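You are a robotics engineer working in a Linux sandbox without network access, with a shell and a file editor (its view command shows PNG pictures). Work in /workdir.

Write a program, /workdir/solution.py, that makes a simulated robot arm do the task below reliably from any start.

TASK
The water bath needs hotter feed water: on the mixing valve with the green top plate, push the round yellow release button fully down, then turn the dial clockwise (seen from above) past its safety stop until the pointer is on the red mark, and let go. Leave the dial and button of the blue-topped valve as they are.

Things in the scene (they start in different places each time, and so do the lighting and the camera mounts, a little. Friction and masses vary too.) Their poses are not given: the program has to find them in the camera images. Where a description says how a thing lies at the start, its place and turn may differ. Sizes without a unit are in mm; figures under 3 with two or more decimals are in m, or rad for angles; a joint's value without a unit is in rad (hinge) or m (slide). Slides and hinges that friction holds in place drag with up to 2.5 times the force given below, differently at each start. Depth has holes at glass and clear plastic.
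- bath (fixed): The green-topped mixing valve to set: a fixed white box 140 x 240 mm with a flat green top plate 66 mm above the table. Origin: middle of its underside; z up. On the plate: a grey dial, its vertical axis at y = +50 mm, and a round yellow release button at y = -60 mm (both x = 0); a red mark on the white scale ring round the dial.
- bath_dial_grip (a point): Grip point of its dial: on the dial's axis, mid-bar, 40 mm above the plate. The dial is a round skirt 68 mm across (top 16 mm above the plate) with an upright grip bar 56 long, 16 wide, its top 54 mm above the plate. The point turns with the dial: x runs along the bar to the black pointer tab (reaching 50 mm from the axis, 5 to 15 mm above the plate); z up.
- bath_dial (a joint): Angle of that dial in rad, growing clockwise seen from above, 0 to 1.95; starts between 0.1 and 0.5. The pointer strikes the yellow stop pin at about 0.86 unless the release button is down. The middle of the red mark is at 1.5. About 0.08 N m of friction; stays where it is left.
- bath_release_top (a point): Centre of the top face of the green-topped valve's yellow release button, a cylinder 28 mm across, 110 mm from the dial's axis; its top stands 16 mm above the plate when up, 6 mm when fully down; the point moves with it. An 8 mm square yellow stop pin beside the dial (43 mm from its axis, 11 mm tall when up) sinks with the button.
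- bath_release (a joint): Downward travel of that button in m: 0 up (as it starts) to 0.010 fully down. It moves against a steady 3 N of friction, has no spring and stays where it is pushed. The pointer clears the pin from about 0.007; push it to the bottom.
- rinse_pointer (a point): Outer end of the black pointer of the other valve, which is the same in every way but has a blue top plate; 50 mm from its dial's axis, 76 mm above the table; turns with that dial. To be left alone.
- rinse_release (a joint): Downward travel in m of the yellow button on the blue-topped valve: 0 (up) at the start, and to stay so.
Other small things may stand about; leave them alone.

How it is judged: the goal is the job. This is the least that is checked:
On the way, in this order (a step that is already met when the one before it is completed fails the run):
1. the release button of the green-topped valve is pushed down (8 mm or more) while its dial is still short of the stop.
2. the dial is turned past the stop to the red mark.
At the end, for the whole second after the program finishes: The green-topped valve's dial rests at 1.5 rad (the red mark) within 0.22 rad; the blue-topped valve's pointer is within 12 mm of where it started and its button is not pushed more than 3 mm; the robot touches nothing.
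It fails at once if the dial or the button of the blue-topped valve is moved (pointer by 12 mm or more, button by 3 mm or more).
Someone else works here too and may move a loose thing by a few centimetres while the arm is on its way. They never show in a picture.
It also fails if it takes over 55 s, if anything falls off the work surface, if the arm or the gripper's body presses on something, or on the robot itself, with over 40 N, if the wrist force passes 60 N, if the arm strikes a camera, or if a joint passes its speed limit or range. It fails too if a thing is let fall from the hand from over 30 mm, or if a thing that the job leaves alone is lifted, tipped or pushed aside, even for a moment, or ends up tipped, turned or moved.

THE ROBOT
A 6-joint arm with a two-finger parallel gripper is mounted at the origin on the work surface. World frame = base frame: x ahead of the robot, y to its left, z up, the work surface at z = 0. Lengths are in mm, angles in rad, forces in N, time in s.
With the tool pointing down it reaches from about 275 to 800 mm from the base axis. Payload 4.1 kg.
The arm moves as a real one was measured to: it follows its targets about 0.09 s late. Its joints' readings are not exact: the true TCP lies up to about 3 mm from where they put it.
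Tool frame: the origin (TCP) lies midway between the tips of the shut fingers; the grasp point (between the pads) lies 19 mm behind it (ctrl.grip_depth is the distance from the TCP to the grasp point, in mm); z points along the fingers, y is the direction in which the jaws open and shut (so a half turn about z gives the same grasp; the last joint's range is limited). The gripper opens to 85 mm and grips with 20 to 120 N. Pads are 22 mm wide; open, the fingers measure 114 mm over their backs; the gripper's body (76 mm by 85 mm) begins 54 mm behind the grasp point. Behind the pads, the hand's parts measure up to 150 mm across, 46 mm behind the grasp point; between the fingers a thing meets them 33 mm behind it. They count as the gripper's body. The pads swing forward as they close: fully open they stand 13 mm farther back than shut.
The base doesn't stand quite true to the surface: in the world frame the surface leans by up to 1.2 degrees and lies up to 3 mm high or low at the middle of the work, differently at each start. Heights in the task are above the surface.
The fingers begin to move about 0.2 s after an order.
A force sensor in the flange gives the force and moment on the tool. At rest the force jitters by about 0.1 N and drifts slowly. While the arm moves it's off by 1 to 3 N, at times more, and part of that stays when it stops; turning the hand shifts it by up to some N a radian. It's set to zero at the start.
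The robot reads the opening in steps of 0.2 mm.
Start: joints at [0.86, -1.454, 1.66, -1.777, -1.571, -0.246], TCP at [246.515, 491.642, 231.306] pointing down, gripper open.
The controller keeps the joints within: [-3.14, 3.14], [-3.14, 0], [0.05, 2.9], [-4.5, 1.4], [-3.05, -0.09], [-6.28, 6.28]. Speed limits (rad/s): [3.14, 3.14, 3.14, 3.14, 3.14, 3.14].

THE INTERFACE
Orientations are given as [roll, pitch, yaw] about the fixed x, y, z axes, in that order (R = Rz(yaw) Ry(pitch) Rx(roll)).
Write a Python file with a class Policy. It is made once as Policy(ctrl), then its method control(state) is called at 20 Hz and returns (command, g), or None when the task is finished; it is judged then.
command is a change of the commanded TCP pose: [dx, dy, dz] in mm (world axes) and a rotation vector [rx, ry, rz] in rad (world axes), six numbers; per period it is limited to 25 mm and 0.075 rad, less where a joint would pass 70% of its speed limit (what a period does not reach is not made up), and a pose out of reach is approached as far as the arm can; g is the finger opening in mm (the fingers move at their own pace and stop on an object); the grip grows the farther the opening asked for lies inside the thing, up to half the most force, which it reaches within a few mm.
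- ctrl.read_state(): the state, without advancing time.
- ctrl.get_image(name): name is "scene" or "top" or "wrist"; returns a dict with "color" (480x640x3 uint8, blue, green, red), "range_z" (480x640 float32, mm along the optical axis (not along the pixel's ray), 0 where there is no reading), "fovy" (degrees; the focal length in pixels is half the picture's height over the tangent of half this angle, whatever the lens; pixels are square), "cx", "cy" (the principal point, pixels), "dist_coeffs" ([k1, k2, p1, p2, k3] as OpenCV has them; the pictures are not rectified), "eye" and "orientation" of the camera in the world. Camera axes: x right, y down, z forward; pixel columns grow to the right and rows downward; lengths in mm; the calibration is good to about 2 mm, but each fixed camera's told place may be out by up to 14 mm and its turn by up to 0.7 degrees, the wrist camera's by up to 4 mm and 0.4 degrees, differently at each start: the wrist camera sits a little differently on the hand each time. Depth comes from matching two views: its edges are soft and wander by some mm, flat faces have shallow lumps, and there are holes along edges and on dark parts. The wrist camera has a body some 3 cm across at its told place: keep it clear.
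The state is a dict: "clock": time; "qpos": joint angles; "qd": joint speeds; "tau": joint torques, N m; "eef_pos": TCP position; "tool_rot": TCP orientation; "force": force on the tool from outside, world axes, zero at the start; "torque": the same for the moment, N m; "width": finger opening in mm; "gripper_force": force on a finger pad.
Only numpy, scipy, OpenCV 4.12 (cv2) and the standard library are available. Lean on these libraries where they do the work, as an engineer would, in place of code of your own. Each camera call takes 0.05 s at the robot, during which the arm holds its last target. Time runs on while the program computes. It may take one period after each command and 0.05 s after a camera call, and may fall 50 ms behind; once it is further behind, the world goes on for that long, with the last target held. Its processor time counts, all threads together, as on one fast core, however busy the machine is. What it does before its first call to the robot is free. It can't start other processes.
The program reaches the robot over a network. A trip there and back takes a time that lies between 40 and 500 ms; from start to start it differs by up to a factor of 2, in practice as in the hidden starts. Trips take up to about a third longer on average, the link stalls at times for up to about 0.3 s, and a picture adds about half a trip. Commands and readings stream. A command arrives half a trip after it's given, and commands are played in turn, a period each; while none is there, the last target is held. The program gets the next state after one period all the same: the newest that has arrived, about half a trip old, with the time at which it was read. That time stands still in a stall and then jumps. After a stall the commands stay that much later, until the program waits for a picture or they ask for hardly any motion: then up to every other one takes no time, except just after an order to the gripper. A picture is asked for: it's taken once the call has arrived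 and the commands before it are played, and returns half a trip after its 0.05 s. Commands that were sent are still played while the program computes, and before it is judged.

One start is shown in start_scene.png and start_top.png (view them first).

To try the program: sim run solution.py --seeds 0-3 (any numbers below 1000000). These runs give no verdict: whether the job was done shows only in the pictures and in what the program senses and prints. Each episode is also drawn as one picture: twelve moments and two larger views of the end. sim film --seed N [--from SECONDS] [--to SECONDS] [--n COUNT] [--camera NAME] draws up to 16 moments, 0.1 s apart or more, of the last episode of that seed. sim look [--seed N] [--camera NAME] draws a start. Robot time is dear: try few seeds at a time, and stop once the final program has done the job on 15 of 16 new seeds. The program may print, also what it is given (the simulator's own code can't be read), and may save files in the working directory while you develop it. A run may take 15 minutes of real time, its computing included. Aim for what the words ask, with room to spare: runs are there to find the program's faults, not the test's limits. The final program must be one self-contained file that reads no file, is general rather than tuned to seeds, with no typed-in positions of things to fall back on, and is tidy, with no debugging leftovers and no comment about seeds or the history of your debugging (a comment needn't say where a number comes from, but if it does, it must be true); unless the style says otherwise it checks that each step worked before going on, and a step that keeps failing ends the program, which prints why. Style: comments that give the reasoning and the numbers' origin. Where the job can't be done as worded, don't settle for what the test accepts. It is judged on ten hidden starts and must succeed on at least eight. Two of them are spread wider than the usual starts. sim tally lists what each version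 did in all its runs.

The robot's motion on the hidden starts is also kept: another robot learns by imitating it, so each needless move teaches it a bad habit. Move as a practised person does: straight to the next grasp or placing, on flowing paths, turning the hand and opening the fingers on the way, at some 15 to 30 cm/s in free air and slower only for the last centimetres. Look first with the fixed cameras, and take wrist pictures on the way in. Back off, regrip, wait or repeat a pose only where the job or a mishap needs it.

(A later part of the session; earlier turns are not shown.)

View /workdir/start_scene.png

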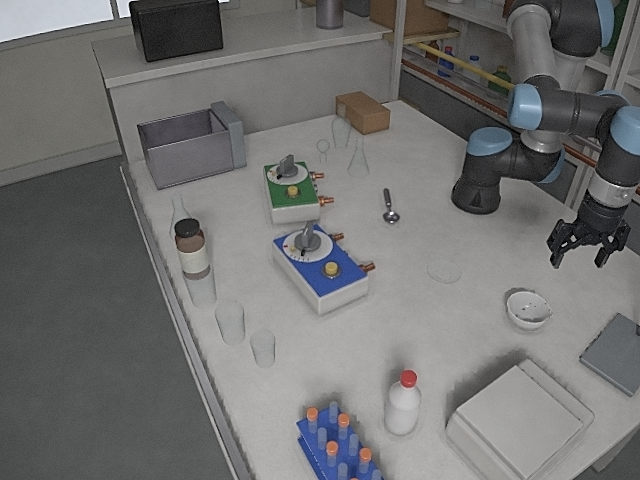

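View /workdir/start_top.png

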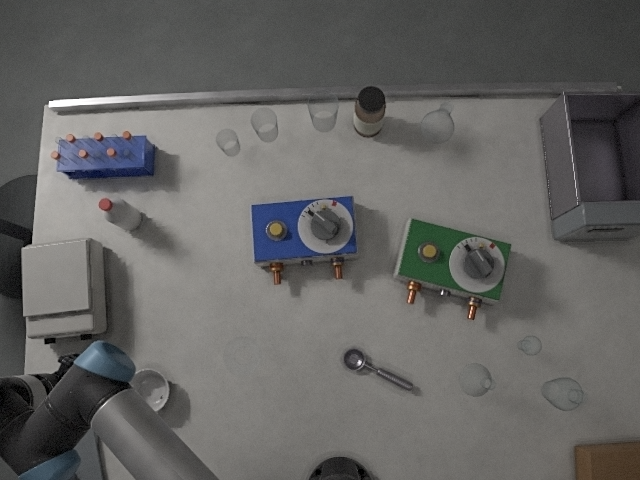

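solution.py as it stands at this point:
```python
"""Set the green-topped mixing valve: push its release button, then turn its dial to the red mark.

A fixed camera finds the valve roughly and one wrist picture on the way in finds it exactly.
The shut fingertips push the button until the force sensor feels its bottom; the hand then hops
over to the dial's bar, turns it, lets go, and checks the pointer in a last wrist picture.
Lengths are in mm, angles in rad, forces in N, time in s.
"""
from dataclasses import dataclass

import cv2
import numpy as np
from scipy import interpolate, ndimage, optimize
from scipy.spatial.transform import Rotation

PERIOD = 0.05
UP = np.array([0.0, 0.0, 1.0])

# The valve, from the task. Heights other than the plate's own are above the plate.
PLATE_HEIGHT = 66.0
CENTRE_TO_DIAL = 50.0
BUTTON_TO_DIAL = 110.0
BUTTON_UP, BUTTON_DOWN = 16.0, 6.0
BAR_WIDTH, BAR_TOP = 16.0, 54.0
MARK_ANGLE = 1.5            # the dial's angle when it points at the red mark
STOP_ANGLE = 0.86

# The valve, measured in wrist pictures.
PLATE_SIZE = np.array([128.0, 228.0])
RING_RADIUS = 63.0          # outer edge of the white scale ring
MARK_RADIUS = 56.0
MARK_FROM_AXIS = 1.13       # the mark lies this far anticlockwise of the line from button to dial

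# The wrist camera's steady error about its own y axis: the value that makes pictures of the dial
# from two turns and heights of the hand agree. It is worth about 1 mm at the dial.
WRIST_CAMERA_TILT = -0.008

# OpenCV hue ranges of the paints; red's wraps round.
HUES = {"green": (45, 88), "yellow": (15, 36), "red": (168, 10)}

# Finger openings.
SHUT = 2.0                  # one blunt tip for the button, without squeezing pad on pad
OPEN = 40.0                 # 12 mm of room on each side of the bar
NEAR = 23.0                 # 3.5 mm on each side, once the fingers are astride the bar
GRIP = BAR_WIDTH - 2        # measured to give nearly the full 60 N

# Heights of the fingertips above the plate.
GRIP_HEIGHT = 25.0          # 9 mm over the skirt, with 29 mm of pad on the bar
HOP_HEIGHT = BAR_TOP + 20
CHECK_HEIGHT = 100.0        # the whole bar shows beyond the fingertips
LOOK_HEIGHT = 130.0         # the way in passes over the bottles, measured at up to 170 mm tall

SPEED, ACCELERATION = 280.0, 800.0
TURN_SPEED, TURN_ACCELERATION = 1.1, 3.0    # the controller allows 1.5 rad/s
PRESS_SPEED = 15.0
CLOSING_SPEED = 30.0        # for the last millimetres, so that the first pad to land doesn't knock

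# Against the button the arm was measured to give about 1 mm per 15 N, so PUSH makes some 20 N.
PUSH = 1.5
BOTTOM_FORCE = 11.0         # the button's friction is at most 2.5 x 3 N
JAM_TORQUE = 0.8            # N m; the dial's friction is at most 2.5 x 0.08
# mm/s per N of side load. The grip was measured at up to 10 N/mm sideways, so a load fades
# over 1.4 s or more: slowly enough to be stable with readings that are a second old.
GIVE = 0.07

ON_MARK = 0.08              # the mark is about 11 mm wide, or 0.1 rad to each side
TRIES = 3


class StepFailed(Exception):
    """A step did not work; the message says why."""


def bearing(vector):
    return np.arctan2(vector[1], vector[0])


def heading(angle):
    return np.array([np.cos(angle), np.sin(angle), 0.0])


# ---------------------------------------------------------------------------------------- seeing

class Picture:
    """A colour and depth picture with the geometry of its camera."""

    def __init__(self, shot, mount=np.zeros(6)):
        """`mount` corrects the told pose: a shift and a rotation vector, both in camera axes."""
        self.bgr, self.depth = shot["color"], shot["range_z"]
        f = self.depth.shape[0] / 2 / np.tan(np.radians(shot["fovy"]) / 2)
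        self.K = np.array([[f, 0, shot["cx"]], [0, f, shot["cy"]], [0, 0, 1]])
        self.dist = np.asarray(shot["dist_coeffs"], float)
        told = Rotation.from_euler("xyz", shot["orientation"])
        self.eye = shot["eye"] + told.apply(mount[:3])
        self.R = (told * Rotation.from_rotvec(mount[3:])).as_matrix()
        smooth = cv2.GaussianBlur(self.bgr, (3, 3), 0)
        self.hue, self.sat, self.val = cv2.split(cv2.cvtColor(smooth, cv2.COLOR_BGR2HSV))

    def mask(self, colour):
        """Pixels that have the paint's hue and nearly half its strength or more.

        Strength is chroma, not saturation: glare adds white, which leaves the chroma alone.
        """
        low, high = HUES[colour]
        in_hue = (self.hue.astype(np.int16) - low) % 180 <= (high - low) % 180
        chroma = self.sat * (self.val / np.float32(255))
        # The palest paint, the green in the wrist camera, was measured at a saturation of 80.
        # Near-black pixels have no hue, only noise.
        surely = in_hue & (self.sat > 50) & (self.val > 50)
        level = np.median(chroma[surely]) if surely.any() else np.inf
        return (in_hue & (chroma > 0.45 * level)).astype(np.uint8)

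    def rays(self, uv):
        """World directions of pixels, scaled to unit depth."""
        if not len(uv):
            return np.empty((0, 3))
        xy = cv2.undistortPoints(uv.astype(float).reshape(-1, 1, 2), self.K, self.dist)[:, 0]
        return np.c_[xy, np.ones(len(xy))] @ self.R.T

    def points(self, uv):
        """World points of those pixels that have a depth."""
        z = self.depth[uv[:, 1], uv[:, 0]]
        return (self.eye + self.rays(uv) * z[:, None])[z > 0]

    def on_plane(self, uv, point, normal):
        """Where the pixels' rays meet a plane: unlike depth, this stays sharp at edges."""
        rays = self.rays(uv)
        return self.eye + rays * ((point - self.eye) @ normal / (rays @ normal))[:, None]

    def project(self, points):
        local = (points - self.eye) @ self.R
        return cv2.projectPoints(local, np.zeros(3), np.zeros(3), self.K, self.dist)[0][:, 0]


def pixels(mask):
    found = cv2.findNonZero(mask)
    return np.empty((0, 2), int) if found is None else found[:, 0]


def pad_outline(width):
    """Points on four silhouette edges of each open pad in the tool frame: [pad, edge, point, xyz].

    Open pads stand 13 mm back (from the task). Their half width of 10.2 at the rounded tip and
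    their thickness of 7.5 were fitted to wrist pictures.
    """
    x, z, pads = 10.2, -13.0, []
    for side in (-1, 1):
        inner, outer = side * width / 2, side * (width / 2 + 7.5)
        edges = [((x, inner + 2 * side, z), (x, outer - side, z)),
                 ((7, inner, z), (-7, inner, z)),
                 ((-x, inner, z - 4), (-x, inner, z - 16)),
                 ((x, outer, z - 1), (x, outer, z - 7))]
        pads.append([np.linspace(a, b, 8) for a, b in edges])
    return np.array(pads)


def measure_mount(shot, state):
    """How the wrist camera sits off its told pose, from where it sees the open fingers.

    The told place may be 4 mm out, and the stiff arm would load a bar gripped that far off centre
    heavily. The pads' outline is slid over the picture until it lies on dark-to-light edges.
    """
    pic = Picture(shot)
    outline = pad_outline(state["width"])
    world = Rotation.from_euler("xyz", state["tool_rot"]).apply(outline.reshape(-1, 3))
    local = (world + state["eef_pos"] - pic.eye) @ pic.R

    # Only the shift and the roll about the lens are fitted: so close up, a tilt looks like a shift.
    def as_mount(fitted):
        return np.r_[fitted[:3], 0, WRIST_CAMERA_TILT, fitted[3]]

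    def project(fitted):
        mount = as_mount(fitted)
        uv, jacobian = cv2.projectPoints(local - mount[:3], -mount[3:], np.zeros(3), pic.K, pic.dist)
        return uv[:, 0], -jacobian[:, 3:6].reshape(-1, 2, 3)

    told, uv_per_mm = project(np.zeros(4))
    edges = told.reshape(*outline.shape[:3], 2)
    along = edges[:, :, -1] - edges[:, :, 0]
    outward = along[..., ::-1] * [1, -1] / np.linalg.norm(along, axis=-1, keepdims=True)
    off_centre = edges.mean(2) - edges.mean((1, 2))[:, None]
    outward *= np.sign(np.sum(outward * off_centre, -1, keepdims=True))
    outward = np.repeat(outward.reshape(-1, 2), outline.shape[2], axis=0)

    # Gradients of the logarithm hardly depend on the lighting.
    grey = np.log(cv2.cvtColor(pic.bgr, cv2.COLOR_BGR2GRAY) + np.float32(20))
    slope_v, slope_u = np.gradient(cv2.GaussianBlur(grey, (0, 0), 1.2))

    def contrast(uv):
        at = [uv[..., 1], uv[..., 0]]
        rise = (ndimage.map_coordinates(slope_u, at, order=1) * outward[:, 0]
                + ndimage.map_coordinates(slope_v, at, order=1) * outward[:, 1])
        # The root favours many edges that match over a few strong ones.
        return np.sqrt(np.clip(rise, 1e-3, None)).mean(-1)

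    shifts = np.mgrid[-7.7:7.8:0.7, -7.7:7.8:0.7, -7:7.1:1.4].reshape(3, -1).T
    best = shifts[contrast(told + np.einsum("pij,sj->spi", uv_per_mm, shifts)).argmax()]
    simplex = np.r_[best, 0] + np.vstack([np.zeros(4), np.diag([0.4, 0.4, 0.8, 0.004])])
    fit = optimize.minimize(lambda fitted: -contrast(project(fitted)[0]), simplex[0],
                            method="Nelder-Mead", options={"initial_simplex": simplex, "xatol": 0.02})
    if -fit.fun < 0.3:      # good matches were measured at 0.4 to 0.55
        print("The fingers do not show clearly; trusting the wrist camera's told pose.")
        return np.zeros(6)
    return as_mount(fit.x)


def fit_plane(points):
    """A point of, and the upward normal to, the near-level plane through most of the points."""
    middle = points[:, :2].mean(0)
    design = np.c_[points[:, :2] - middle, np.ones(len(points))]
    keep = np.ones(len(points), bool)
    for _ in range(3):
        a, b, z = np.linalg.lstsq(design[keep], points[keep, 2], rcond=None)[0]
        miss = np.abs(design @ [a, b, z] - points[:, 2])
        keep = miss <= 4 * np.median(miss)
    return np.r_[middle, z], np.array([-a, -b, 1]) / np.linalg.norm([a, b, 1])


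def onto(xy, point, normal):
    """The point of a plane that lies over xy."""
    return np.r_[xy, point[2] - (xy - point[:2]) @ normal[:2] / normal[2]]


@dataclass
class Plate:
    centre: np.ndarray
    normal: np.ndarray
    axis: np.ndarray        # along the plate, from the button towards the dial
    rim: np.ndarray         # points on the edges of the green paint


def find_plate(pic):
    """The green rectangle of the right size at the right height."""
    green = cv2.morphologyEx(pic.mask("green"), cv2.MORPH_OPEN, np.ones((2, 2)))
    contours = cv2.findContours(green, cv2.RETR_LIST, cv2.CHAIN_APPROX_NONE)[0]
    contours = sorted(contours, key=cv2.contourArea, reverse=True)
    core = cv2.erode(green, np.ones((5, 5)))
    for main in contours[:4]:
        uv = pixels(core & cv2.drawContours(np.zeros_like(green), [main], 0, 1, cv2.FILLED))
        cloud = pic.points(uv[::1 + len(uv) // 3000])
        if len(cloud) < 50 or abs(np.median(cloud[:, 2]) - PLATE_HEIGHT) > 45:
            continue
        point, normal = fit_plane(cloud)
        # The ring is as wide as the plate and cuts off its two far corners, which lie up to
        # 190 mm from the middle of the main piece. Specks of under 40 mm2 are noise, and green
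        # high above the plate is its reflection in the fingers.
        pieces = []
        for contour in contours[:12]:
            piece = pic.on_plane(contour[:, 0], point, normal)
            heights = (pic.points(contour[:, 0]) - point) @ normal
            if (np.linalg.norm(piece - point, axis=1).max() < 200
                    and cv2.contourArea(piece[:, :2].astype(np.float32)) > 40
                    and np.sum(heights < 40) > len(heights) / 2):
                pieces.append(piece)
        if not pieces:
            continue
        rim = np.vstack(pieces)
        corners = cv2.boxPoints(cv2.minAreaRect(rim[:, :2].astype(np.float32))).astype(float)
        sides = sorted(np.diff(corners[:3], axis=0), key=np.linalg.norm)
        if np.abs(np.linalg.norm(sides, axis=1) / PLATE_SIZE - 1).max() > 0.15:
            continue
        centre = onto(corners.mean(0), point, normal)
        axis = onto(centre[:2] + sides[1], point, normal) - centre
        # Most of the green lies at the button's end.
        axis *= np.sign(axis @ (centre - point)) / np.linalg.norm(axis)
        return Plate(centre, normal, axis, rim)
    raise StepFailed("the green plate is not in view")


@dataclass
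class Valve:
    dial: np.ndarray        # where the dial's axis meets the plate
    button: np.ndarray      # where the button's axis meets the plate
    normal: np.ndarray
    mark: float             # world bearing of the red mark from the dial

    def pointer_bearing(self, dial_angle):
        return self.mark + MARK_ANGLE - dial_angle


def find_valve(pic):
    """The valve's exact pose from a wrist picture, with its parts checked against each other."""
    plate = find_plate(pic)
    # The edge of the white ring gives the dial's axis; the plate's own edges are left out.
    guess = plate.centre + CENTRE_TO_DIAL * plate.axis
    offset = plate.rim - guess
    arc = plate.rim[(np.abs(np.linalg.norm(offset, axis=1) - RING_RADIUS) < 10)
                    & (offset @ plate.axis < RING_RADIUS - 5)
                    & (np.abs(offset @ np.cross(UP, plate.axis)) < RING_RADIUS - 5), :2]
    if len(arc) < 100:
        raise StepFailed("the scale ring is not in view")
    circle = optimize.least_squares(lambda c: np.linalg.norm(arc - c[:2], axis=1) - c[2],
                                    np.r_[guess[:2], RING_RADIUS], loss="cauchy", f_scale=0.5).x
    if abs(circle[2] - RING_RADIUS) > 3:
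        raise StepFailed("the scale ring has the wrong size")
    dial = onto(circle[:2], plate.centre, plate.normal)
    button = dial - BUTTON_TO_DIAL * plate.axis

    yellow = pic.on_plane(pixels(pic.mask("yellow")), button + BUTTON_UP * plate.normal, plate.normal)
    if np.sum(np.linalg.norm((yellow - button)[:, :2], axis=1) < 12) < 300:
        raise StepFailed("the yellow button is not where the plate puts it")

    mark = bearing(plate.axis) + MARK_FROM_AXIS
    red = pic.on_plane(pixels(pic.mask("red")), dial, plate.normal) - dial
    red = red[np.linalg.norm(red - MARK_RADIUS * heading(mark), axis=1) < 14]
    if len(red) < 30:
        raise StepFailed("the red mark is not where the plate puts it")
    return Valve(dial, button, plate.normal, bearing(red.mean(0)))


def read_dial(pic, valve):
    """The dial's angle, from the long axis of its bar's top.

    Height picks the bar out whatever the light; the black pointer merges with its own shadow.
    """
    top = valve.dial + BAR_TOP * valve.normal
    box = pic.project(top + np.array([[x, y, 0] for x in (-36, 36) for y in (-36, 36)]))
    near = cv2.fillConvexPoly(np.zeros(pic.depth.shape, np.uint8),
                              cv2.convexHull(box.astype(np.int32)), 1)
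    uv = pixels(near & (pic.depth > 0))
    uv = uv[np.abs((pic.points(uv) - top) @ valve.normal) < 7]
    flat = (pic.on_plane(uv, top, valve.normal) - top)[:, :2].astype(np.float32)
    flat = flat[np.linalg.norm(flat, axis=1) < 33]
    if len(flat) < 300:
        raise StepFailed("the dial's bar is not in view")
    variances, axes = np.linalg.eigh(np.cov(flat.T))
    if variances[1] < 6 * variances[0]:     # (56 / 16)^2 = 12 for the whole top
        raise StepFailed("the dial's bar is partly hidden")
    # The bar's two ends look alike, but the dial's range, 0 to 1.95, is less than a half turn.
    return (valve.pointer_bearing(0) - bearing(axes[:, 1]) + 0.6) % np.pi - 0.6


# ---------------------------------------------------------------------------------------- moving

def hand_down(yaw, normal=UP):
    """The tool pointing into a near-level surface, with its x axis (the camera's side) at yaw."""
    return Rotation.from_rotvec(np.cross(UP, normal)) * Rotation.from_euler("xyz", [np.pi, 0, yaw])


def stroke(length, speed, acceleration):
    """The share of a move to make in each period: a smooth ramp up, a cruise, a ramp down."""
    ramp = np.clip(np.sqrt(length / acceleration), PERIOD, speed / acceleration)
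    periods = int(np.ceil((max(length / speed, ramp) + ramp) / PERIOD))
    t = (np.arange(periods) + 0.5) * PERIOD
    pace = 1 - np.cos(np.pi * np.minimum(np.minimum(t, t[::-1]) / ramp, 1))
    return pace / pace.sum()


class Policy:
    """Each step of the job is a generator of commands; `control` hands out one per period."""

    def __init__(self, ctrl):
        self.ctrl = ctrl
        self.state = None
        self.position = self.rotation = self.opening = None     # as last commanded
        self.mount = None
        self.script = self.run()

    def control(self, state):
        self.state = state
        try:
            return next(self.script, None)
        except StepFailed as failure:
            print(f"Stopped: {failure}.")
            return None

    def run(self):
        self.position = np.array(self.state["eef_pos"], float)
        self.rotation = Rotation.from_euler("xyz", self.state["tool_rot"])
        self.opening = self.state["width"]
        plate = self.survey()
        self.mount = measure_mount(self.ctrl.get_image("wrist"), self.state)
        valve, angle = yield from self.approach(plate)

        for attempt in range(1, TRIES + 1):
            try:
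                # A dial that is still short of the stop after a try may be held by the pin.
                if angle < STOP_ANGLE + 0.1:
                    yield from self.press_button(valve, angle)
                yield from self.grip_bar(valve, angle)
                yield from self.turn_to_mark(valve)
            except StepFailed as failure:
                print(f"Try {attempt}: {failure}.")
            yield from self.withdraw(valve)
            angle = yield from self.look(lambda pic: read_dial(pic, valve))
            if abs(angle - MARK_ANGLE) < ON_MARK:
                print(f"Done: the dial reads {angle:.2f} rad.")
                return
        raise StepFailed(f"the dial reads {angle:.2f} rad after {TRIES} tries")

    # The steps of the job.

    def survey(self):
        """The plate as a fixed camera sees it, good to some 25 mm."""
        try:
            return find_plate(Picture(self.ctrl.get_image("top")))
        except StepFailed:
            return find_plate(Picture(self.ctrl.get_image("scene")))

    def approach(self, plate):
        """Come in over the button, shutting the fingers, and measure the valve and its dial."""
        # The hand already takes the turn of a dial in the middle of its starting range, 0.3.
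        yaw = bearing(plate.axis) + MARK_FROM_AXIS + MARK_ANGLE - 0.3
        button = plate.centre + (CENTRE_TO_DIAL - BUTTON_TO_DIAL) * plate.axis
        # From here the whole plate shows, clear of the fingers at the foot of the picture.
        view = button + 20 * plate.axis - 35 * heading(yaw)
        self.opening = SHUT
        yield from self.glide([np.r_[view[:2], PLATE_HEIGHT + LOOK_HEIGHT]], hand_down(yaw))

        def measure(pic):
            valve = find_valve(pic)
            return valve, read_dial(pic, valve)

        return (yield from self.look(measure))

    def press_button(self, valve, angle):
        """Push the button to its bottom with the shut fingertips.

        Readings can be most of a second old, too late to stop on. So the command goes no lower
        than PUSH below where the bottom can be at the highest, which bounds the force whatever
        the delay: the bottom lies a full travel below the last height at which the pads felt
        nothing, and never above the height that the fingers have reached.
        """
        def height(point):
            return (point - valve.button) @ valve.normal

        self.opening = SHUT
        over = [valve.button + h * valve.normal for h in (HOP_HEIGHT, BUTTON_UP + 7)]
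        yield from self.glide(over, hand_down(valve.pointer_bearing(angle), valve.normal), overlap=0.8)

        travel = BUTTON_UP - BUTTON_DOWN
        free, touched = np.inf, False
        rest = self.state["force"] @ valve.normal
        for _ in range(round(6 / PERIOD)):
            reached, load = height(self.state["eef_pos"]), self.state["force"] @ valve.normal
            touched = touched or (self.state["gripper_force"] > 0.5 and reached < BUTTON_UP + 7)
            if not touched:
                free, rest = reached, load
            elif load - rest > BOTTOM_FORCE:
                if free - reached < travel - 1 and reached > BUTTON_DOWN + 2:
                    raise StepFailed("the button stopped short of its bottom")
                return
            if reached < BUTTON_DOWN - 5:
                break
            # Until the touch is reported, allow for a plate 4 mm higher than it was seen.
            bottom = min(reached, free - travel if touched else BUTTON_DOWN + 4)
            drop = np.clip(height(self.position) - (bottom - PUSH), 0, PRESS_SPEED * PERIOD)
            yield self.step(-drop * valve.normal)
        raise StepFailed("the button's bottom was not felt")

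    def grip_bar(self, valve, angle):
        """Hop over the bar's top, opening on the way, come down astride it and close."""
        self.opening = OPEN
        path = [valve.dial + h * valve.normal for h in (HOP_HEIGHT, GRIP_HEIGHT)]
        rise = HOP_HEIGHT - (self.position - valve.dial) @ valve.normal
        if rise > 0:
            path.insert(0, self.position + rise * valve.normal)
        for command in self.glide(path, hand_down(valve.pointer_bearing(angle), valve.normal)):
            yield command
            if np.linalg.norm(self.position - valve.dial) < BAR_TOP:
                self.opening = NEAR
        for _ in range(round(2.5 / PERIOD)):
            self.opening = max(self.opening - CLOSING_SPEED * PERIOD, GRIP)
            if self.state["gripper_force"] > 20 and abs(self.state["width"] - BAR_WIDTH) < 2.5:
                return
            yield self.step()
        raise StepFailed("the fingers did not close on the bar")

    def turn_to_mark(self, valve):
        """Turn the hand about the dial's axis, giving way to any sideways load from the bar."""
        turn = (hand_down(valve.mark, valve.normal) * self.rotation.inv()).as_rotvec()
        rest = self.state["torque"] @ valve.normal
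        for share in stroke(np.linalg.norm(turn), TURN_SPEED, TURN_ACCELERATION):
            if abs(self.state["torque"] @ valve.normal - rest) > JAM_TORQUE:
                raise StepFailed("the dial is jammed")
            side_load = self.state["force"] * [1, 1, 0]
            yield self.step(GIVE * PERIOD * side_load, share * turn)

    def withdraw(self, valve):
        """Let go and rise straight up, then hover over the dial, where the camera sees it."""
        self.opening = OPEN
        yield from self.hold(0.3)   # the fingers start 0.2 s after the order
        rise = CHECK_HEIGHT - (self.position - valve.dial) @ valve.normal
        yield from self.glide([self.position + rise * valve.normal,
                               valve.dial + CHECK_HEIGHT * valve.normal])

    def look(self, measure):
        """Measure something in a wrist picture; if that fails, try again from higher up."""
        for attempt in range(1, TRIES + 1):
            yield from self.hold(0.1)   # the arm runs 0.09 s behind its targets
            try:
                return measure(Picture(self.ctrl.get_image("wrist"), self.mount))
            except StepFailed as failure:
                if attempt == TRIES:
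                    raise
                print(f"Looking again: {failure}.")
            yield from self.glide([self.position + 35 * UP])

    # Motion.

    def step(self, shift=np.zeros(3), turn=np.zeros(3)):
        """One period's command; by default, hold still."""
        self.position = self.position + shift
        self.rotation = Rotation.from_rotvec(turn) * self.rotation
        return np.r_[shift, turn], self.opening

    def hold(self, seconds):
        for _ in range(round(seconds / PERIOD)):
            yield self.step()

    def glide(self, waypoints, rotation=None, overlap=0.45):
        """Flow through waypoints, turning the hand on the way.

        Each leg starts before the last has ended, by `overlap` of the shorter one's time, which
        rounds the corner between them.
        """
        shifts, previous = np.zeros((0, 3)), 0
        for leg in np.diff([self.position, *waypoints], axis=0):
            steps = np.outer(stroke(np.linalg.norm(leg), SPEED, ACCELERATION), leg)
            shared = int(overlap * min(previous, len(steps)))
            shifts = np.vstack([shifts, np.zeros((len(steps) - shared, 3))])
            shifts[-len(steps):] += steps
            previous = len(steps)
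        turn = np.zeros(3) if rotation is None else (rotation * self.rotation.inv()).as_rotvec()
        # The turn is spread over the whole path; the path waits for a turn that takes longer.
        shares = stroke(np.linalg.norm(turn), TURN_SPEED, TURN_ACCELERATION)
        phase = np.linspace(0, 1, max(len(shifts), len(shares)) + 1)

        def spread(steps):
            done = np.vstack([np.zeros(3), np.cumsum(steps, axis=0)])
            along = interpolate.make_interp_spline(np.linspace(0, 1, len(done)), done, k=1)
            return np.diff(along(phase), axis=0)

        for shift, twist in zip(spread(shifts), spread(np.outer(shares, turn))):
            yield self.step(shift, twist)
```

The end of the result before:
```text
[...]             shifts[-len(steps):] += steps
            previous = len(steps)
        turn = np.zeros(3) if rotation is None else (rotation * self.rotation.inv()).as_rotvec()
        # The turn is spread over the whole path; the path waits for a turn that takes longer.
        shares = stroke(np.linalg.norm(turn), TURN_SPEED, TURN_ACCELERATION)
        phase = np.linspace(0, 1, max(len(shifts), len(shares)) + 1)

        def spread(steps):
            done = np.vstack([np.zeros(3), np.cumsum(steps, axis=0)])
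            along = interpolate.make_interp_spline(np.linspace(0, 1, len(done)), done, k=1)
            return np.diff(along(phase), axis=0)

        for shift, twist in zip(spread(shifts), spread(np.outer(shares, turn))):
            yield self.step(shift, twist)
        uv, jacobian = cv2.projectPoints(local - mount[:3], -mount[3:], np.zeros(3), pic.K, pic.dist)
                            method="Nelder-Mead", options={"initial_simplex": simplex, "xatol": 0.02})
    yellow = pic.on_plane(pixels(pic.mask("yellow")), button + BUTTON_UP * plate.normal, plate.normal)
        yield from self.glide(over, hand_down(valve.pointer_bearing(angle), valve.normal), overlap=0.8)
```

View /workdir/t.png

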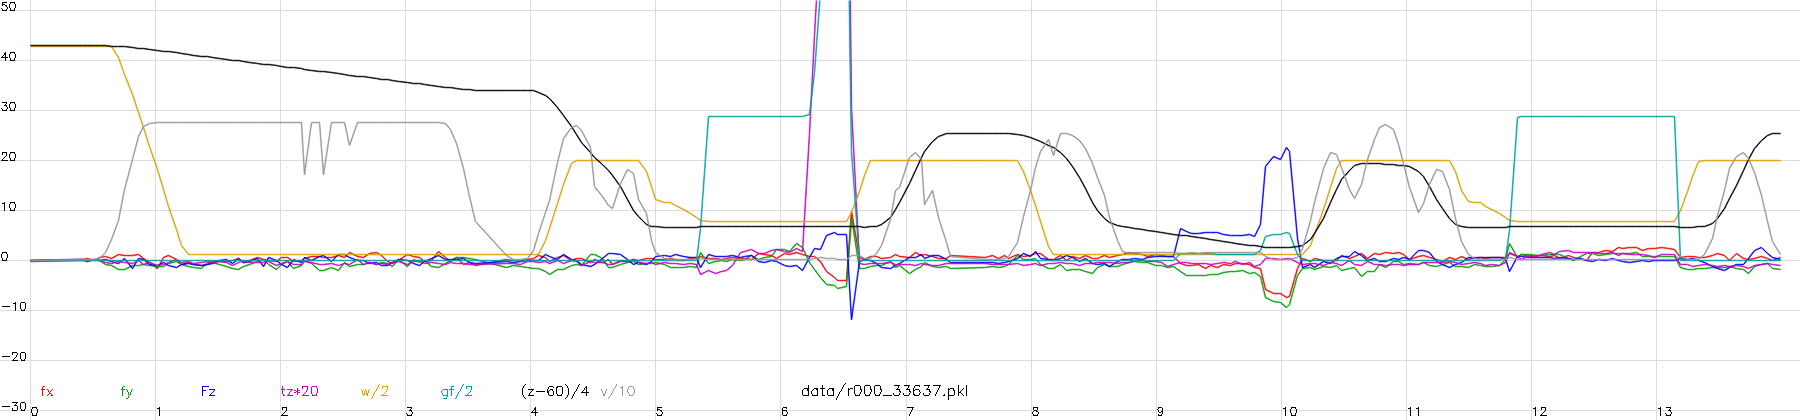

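```bash
cd /workdir; mv data/r*.pkl old/; cat > ed4.py <<'E'
s=open('solution.py').read()
def rep(a,b):
    global s
    assert s.count(a)==1,a
    s=s.replace(a,b)
rep("-mount[3:], np.zeros(3), pic.K, pic.dist)","-mount[3:], np.zeros(3),\n                                         pic.K, pic.dist)")
rep('''simplex[0],
                            method="Nelder-Mead", options''','''simplex[0],
                            method="Nelder-Mead",
                            options''')
rep('''    yellow = pic.on_plane(pixels(pic.mask("yellow")), button + BUTTON_UP * plate.normal, plate.normal)
    if np.sum(np.linalg.norm((yellow - button)[:, :2], axis=1) < 12) < 300:''','''    # A 12 mm circle inside the button's top covers about 1000 pixels from the viewing height.
    top = button + BUTTON_UP * plate.normal
    yellow = pic.on_plane(pixels(pic.mask("yellow")), top, plate.normal)
    if np.sum(np.linalg.norm(yellow - top, axis=1) < 12) < 300:''')
rep("A 12 mm circle inside the button's top covers","The button's top within 12 mm of its axis covers")
rep(" about 1000 pixels from the viewing height."," about 1000 pixels on the way in.")
rep('''        yield from self.glide(over, hand_down(valve.pointer_bearing(angle), valve.normal), overlap=0.8)
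''','''        # The hand takes the bar's turn now, so that the hop to the dial needs none.
        rotation = hand_down(valve.pointer_bearing(angle), valve.normal)
        yield from self.glide(over, rotation, overlap=0.8)
''')
rep("From here the whole plate shows, clear","From here button and dial both show, clear")
rep("SPEED, ACCELERATION = 280.0, 800.0\n","SPEED, ACCELERATION = 280.0, 800.0          # a practised hand's pace in free air\n")
rep("PRESS_SPEED = 15.0\n","PRESS_SPEED = 15.0          # the touch is usually reported before the button's 10 mm are used up\n")
open('solution.py','w').write(s)
E
python3 ed4.py; awk 'length>100' solution.py
sed 's/^    if variances\[1\] < 6.*/    print("ratio",round(variances[1]\/variances[0],1),len(flat),end=" | ")\n&/; s/^    if -fit.fun < 0.3.*/    print("\\nscore",round(-fit.fun,2),end=" ")\n&/; s/^    if len(red) < 30.*/    print("R",circle[2].round(1),"red",len(red),"yel",np.sum(np.linalg.norm(yellow-top,axis=1)<12),end=" ")\n&/' solution.py > sv.py
python3 -c "
from sv import *
import pickle,glob
for f in sorted(glob.glob('old/r*')):
    L=pickle.load(open(f,'rb'));W=[x[2] for x in L['im'] if x[0]=='wrist'];m=measure_mount(W[0],L['st'][0][0]);p=Picture(W[1],m);v=find_valve(p);read_dial(p,v);read_dial(Picture(W[-1],m),v)
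"; echo; sim run solution.py --seeds 100-107
```

```text

score 0.48 R 62.3 red 273 yel 1303 ratio 11.3 2680 | ratio 12.1 3734 | 
score 0.51 R 62.8 red 265 yel 1182 ratio 13.4 2294 | ratio 13.1 3701 | 
score 0.47 R 62.4 red 272 yel 1425 ratio 14.3 2669 | ratio 12.9 3870 | 
score 0.49 R 62.4 red 313 yel 1511 ratio 12.2 2971 | ratio 12.3 3792 | 
score 0.52 R 62.5 red 274 yel 1378 ratio 11.6 2734 | ratio 12.7 3614 | 
score 0.48 R 62.5 red 298 yel 1393 ratio 11.9 2757 | ratio 13.2 3591 | 
score 0.47 R 62.1 red 319 yel 1419 ratio 12.6 2750 | ratio 11.7 3622 | 
score 0.46 R 62.8 red 298 yel 1351 ratio 12.6 2743 | ratio 11.7 3874 | 
score 0.47 R 62.2 red 291 yel 1264 ratio 14.8 2314 | ratio 12.8 3871 | 
score 0.47 R 62.4 red 317 yel 1470 ratio 13.0 2899 | ratio 12.1 3914 | 
score 0.44 R 62.5 red 286 yel 1340 ratio 13.4 2526 | ratio 13.0 3653 | 
score 0.51 R 62.3 red 240 yel 1324 ratio 12.2 2631 | ratio 12.7 3673 | 
seed 100: ran (11.71 s)
  peaks (forces smoothed over 0.04 s; joint_speed as a share of its limit): {'wrist_N': 15.01, 'joint_speed': 0.34}
  printed:
    Done: the dial reads 1.51 rad.
seed 101: ran (12.69 s)
  peaks (forces smoothed over 0.04 s; joint_speed as a share of its limit): {'wrist_N': 17.23, 'joint_speed': 0.35}
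  printed:
    Done: the dial reads 1.51 rad.
seed 102: ran (10.64 s)
  peaks (forces smoothed over 0.04 s; joint_speed as a share of its limit): {'wrist_N': 25.73, 'joint_speed': 0.34}
  printed:
    Done: the dial reads 1.50 rad.
seed 103: ran (12.22 s)
  peaks (forces smoothed over 0.04 s; joint_speed as a share of its limit): {'wrist_N': 13.03, 'joint_speed': 0.34}
  printed:
    Done: the dial reads 1.50 rad.
seed 104: ran (11.21 s)
  peaks (forces smoothed over 0.04 s; joint_speed as a share of its limit): {'wrist_N': 18.2, 'joint_speed': 0.34}
  printed:
    Done: the dial reads 1.51 rad.
seed 105: ran (11.46 s)
  peaks (forces smoothed over 0.04 s; joint_speed as a share of its limit): {'wrist_N': 21.1, 'joint_speed': 0.34}
  printed:
    Done: the dial reads 1.51 rad.
seed 106: ran (12.35 s)
  peaks (forces smoothed over 0.04 s; joint_speed as a share of its limit): {'wrist_N': 16.69, 'joint_speed': 0.34}
  printed:
    Done: the dial reads 1.51 rad.
seed 107: ran (11.78 s)
  peaks (forces smoothed over 0.04 s; joint_speed as a share of its limit): {'wrist_N': 16.74, 'joint_speed': 0.34}
  printed:
    Done: the dial reads 1.52 rad.
seed 100 drawn, picture: /workdir/pics/film_35_100.png
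seed 101 drawn, picture: /workdir/pics/film_35_101.png
seed 102 drawn, picture: /workdir/pics/film_35_102.png
seed 103 drawn, picture: /workdir/pics/film_35_103.png
seed 104 drawn, picture: /workdir/pics/film_35_104.png
seed 105 drawn, picture: /workdir/pics/film_35_105.png
seed 106 drawn, picture: /workdir/pics/film_35_106.png
seed 107 drawn, picture: /workdir/pics/film_35_107.png
8 run
```

```bash
cd /workdir; sed -i 's/covers about 1000 pixels/covers over 1000 pixels/' solution.py; sim run solution.py --seeds 108-115 | grep -v drawn; python3 -c "
import cv2,glob,numpy as np
fs=[glob.glob(f'pics/film_*_{s}.png')[0] for s in range(100,116)]
t=[cv2.resize(cv2.imread(f)[675:],(960,360),interpolation=cv2.INTER_AREA) for f in fs]
for k in(0,1): cv2.imwrite(f'e{k}.png',np.vstack([np.hstack(t[k*8+r*2:k*8+r*2+2]) for r in range(4)]))"; sim tally | tail -20
```

View /workdir/e0.png

View /workdir/e1.png

```text
seed 108: ran (11.34 s)
  peaks (forces smoothed over 0.04 s; joint_speed as a share of its limit): {'wrist_N': 20.12, 'joint_speed': 0.33}
  printed:
    Done: the dial reads 1.50 rad.
seed 109: ran (13.13 s)
  peaks (forces smoothed over 0.04 s; joint_speed as a share of its limit): {'wrist_N': 20.05, 'joint_speed': 0.33}
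  printed:
    Done: the dial reads 1.51 rad.
seed 110: ran (12.31 s)
  peaks (forces smoothed over 0.04 s; joint_speed as a share of its limit): {'wrist_N': 26.52, 'joint_speed': 0.34}
  printed:
    Done: the dial reads 1.51 rad.
seed 111: ran (11.14 s)
  peaks (forces smoothed over 0.04 s; joint_speed as a share of its limit): {'wrist_N': 22.27, 'joint_speed': 0.34}
  printed:
    Done: the dial reads 1.52 rad.
seed 112: ran (11.11 s)
  peaks (forces smoothed over 0.04 s; joint_speed as a share of its limit): {'wrist_N': 17.59, 'joint_speed': 0.34}
  printed:
    Done: the dial reads 1.52 rad.
seed 113: ran (11.12 s)
  peaks (forces smoothed over 0.04 s; joint_speed as a share of its limit): {'wrist_N': 24.8, 'joint_speed': 0.34}
  printed:
    Done: the dial reads 1.50 rad.
seed 114: ran (12.74 s)
  peaks (forces smoothed over 0.04 s; joint_speed as a share of its limit): {'wrist_N': 19.72, 'joint_speed': 0.34}
  printed:
    Done: the dial reads 1.52 rad.
seed 115: ran (12.01 s)
  peaks (forces smoothed over 0.04 s; joint_speed as a share of its limit): {'wrist_N': 19.34, 'joint_speed': 0.34}
  printed:
    Done: the dial reads 1.49 rad.
8 run
version 1, cap.py: 12 runs, on seeds 0-11; peak wrist force 0 N, highest fall 0 mm, largest shift of a thing to be left alone 0 mm
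version 2, cap2.py: 3 runs, on seeds 2-4; peak wrist force 1 N, highest fall 0 mm, largest shift of a thing to be left alone 0 mm
version 3, dbg.py: 3 runs, on seeds 2-4; peak wrist force 25 N, highest fall 0 mm, largest shift of a thing to be left alone 0 mm
version 4, dbg.py: 4 runs, on seeds 6-9; peak wrist force 27 N, highest fall 0 mm, largest shift of a thing to be left alone 0 mm
version 5, dbg.py: 4 runs, on seeds 20-23; peak wrist force 27 N, highest fall 0 mm, largest shift of a thing to be left alone 0 mm
version 6, dbg.py: 1 runs, on seeds 24; peak wrist force 24 N, highest fall 0 mm, largest shift of a thing to be left alone 0 mm
version 7, solution.py: 8 runs, on seeds 100-107; peak wrist force 26 N, highest fall 0 mm, largest shift of a thing to be left alone 0 mm
version 8, solution.py as it stands: 8 runs, on seeds 108-115; peak wrist force 26 N, highest fall 0 mm, largest shift of a thing to be left alone 0 mm
```

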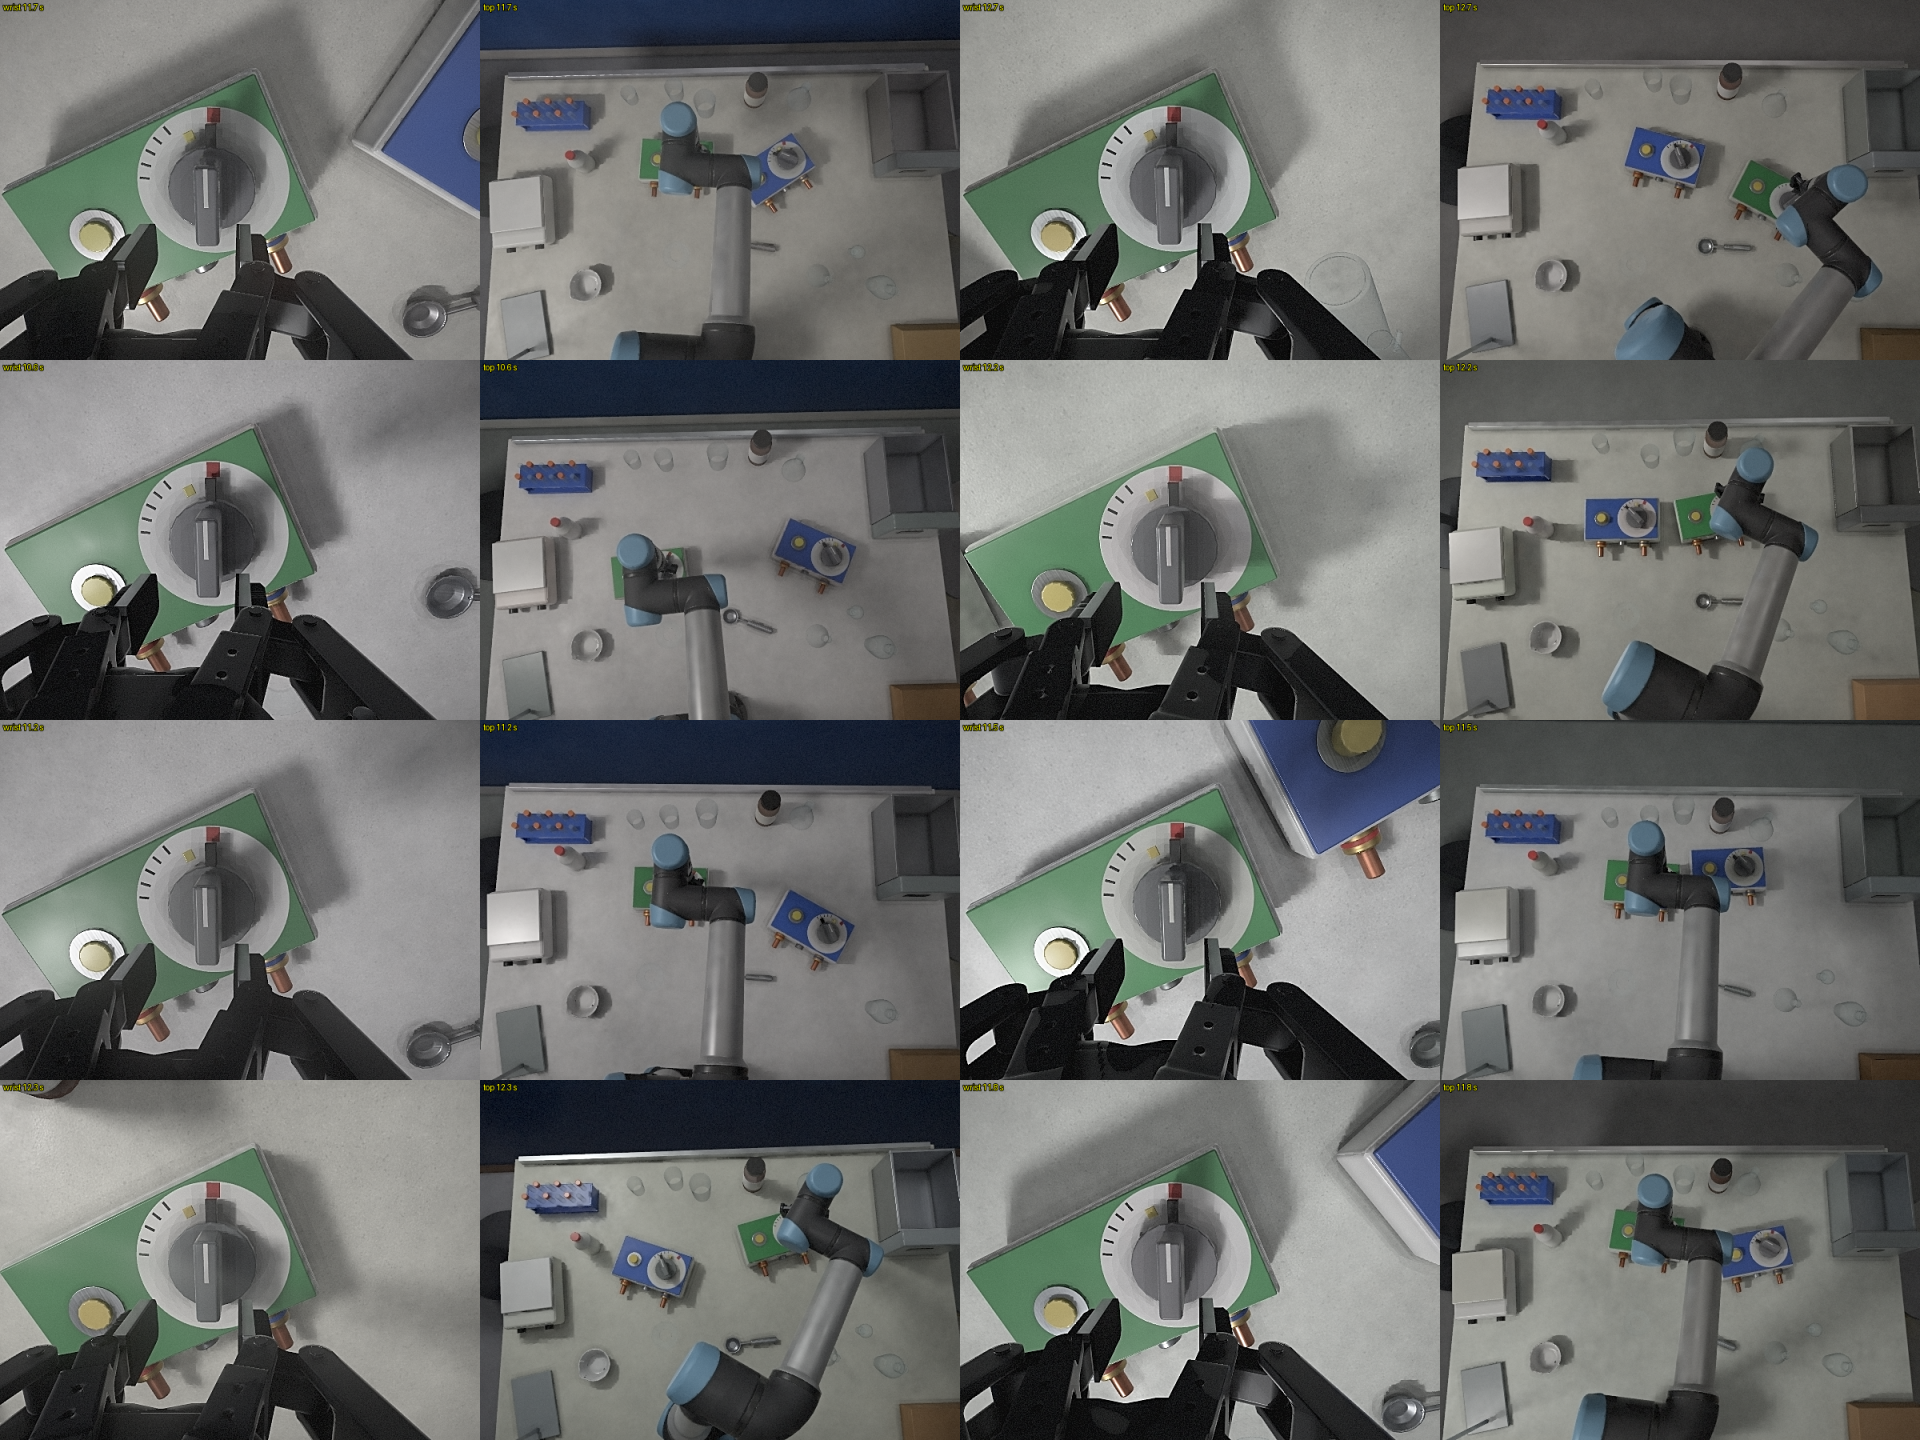

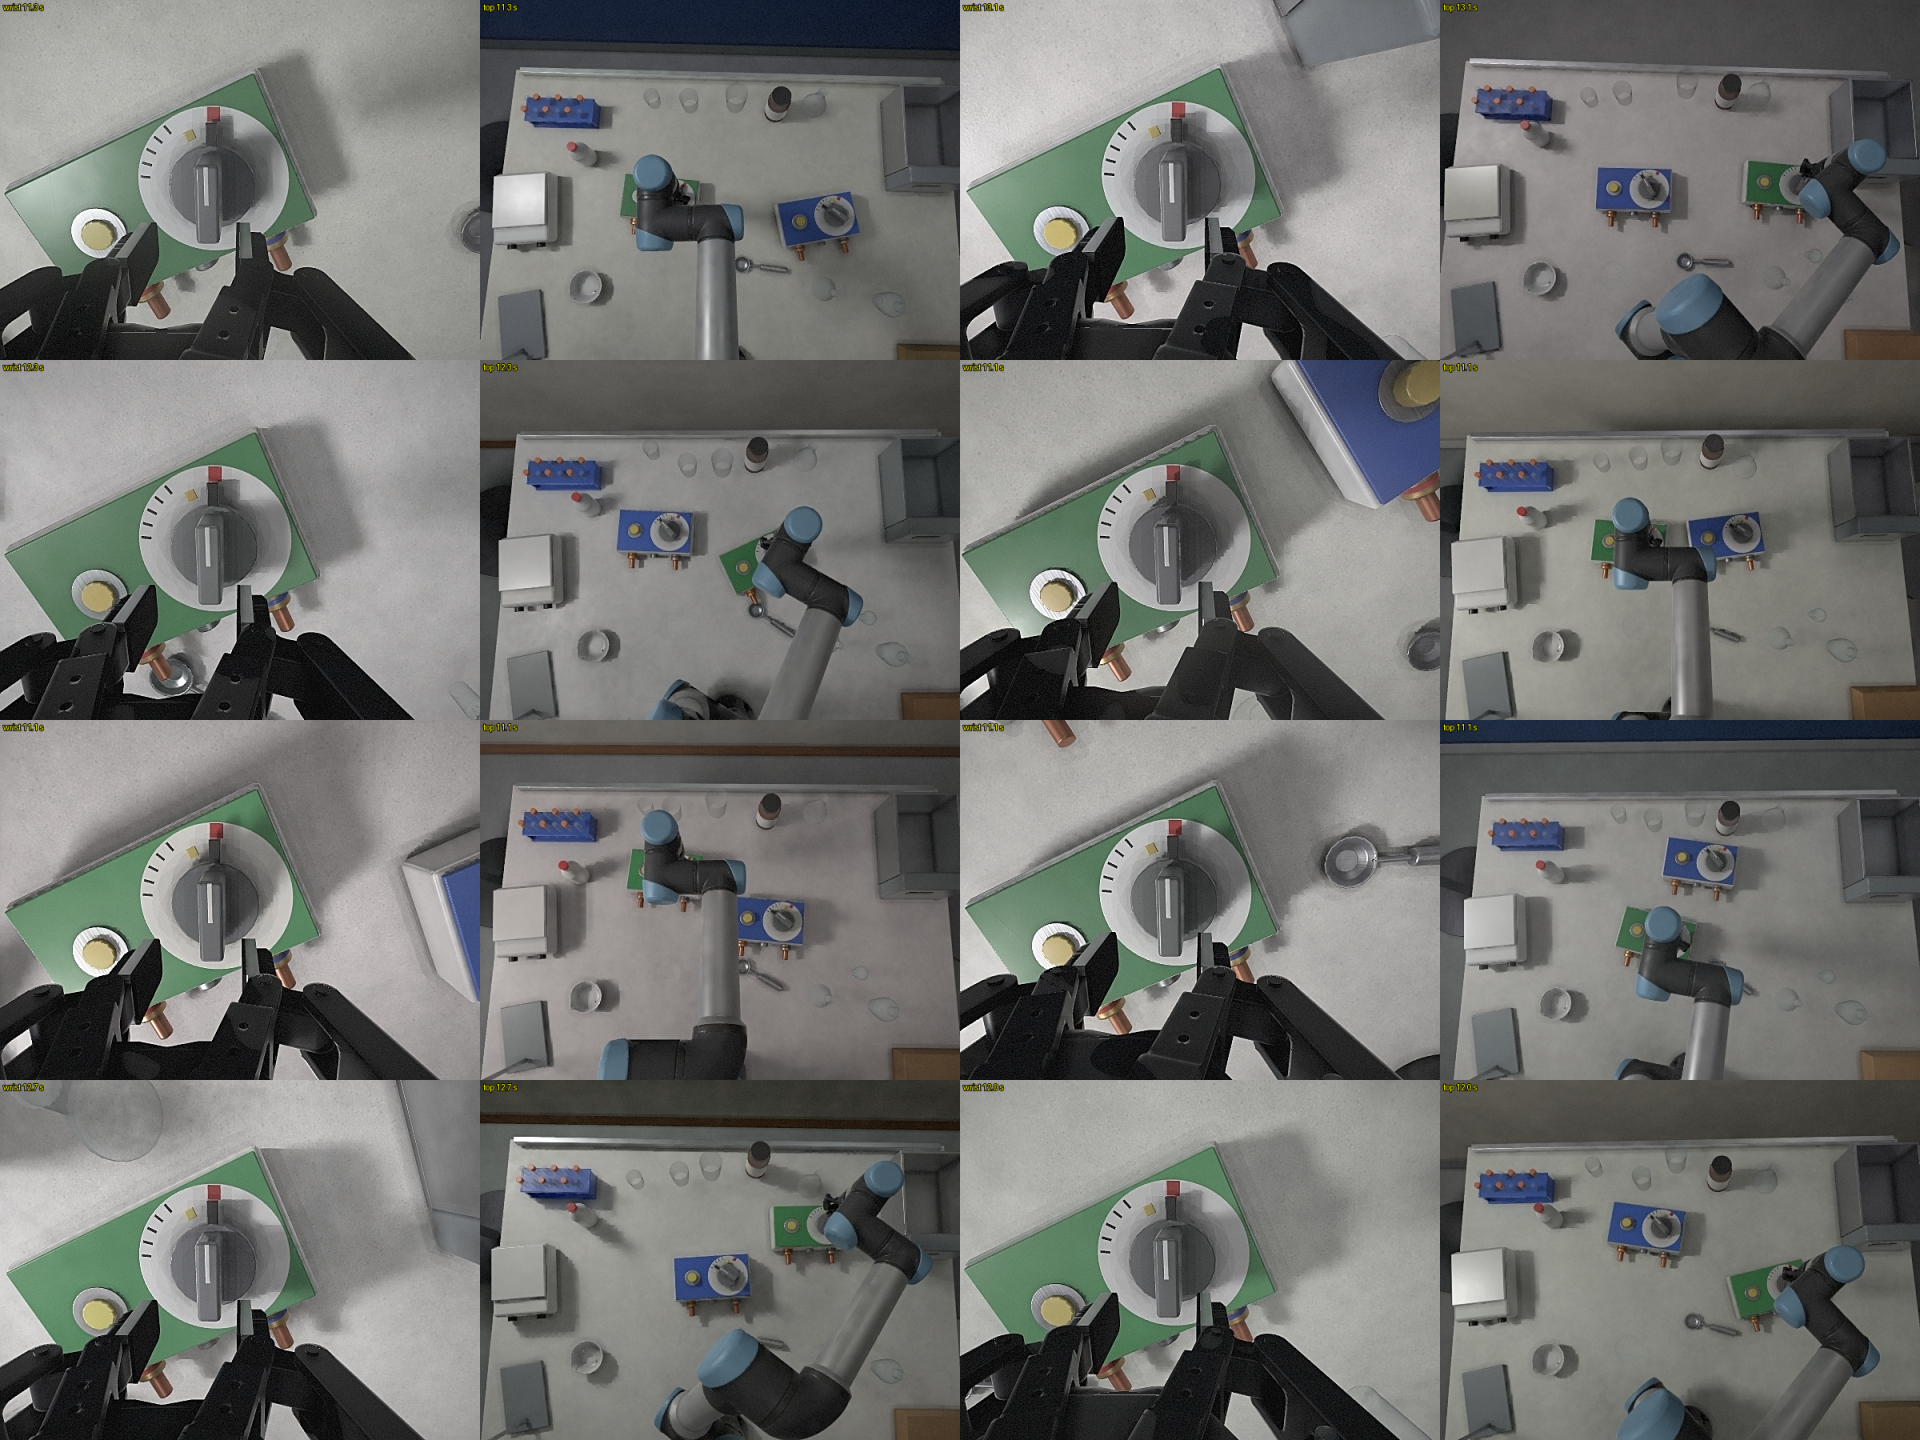

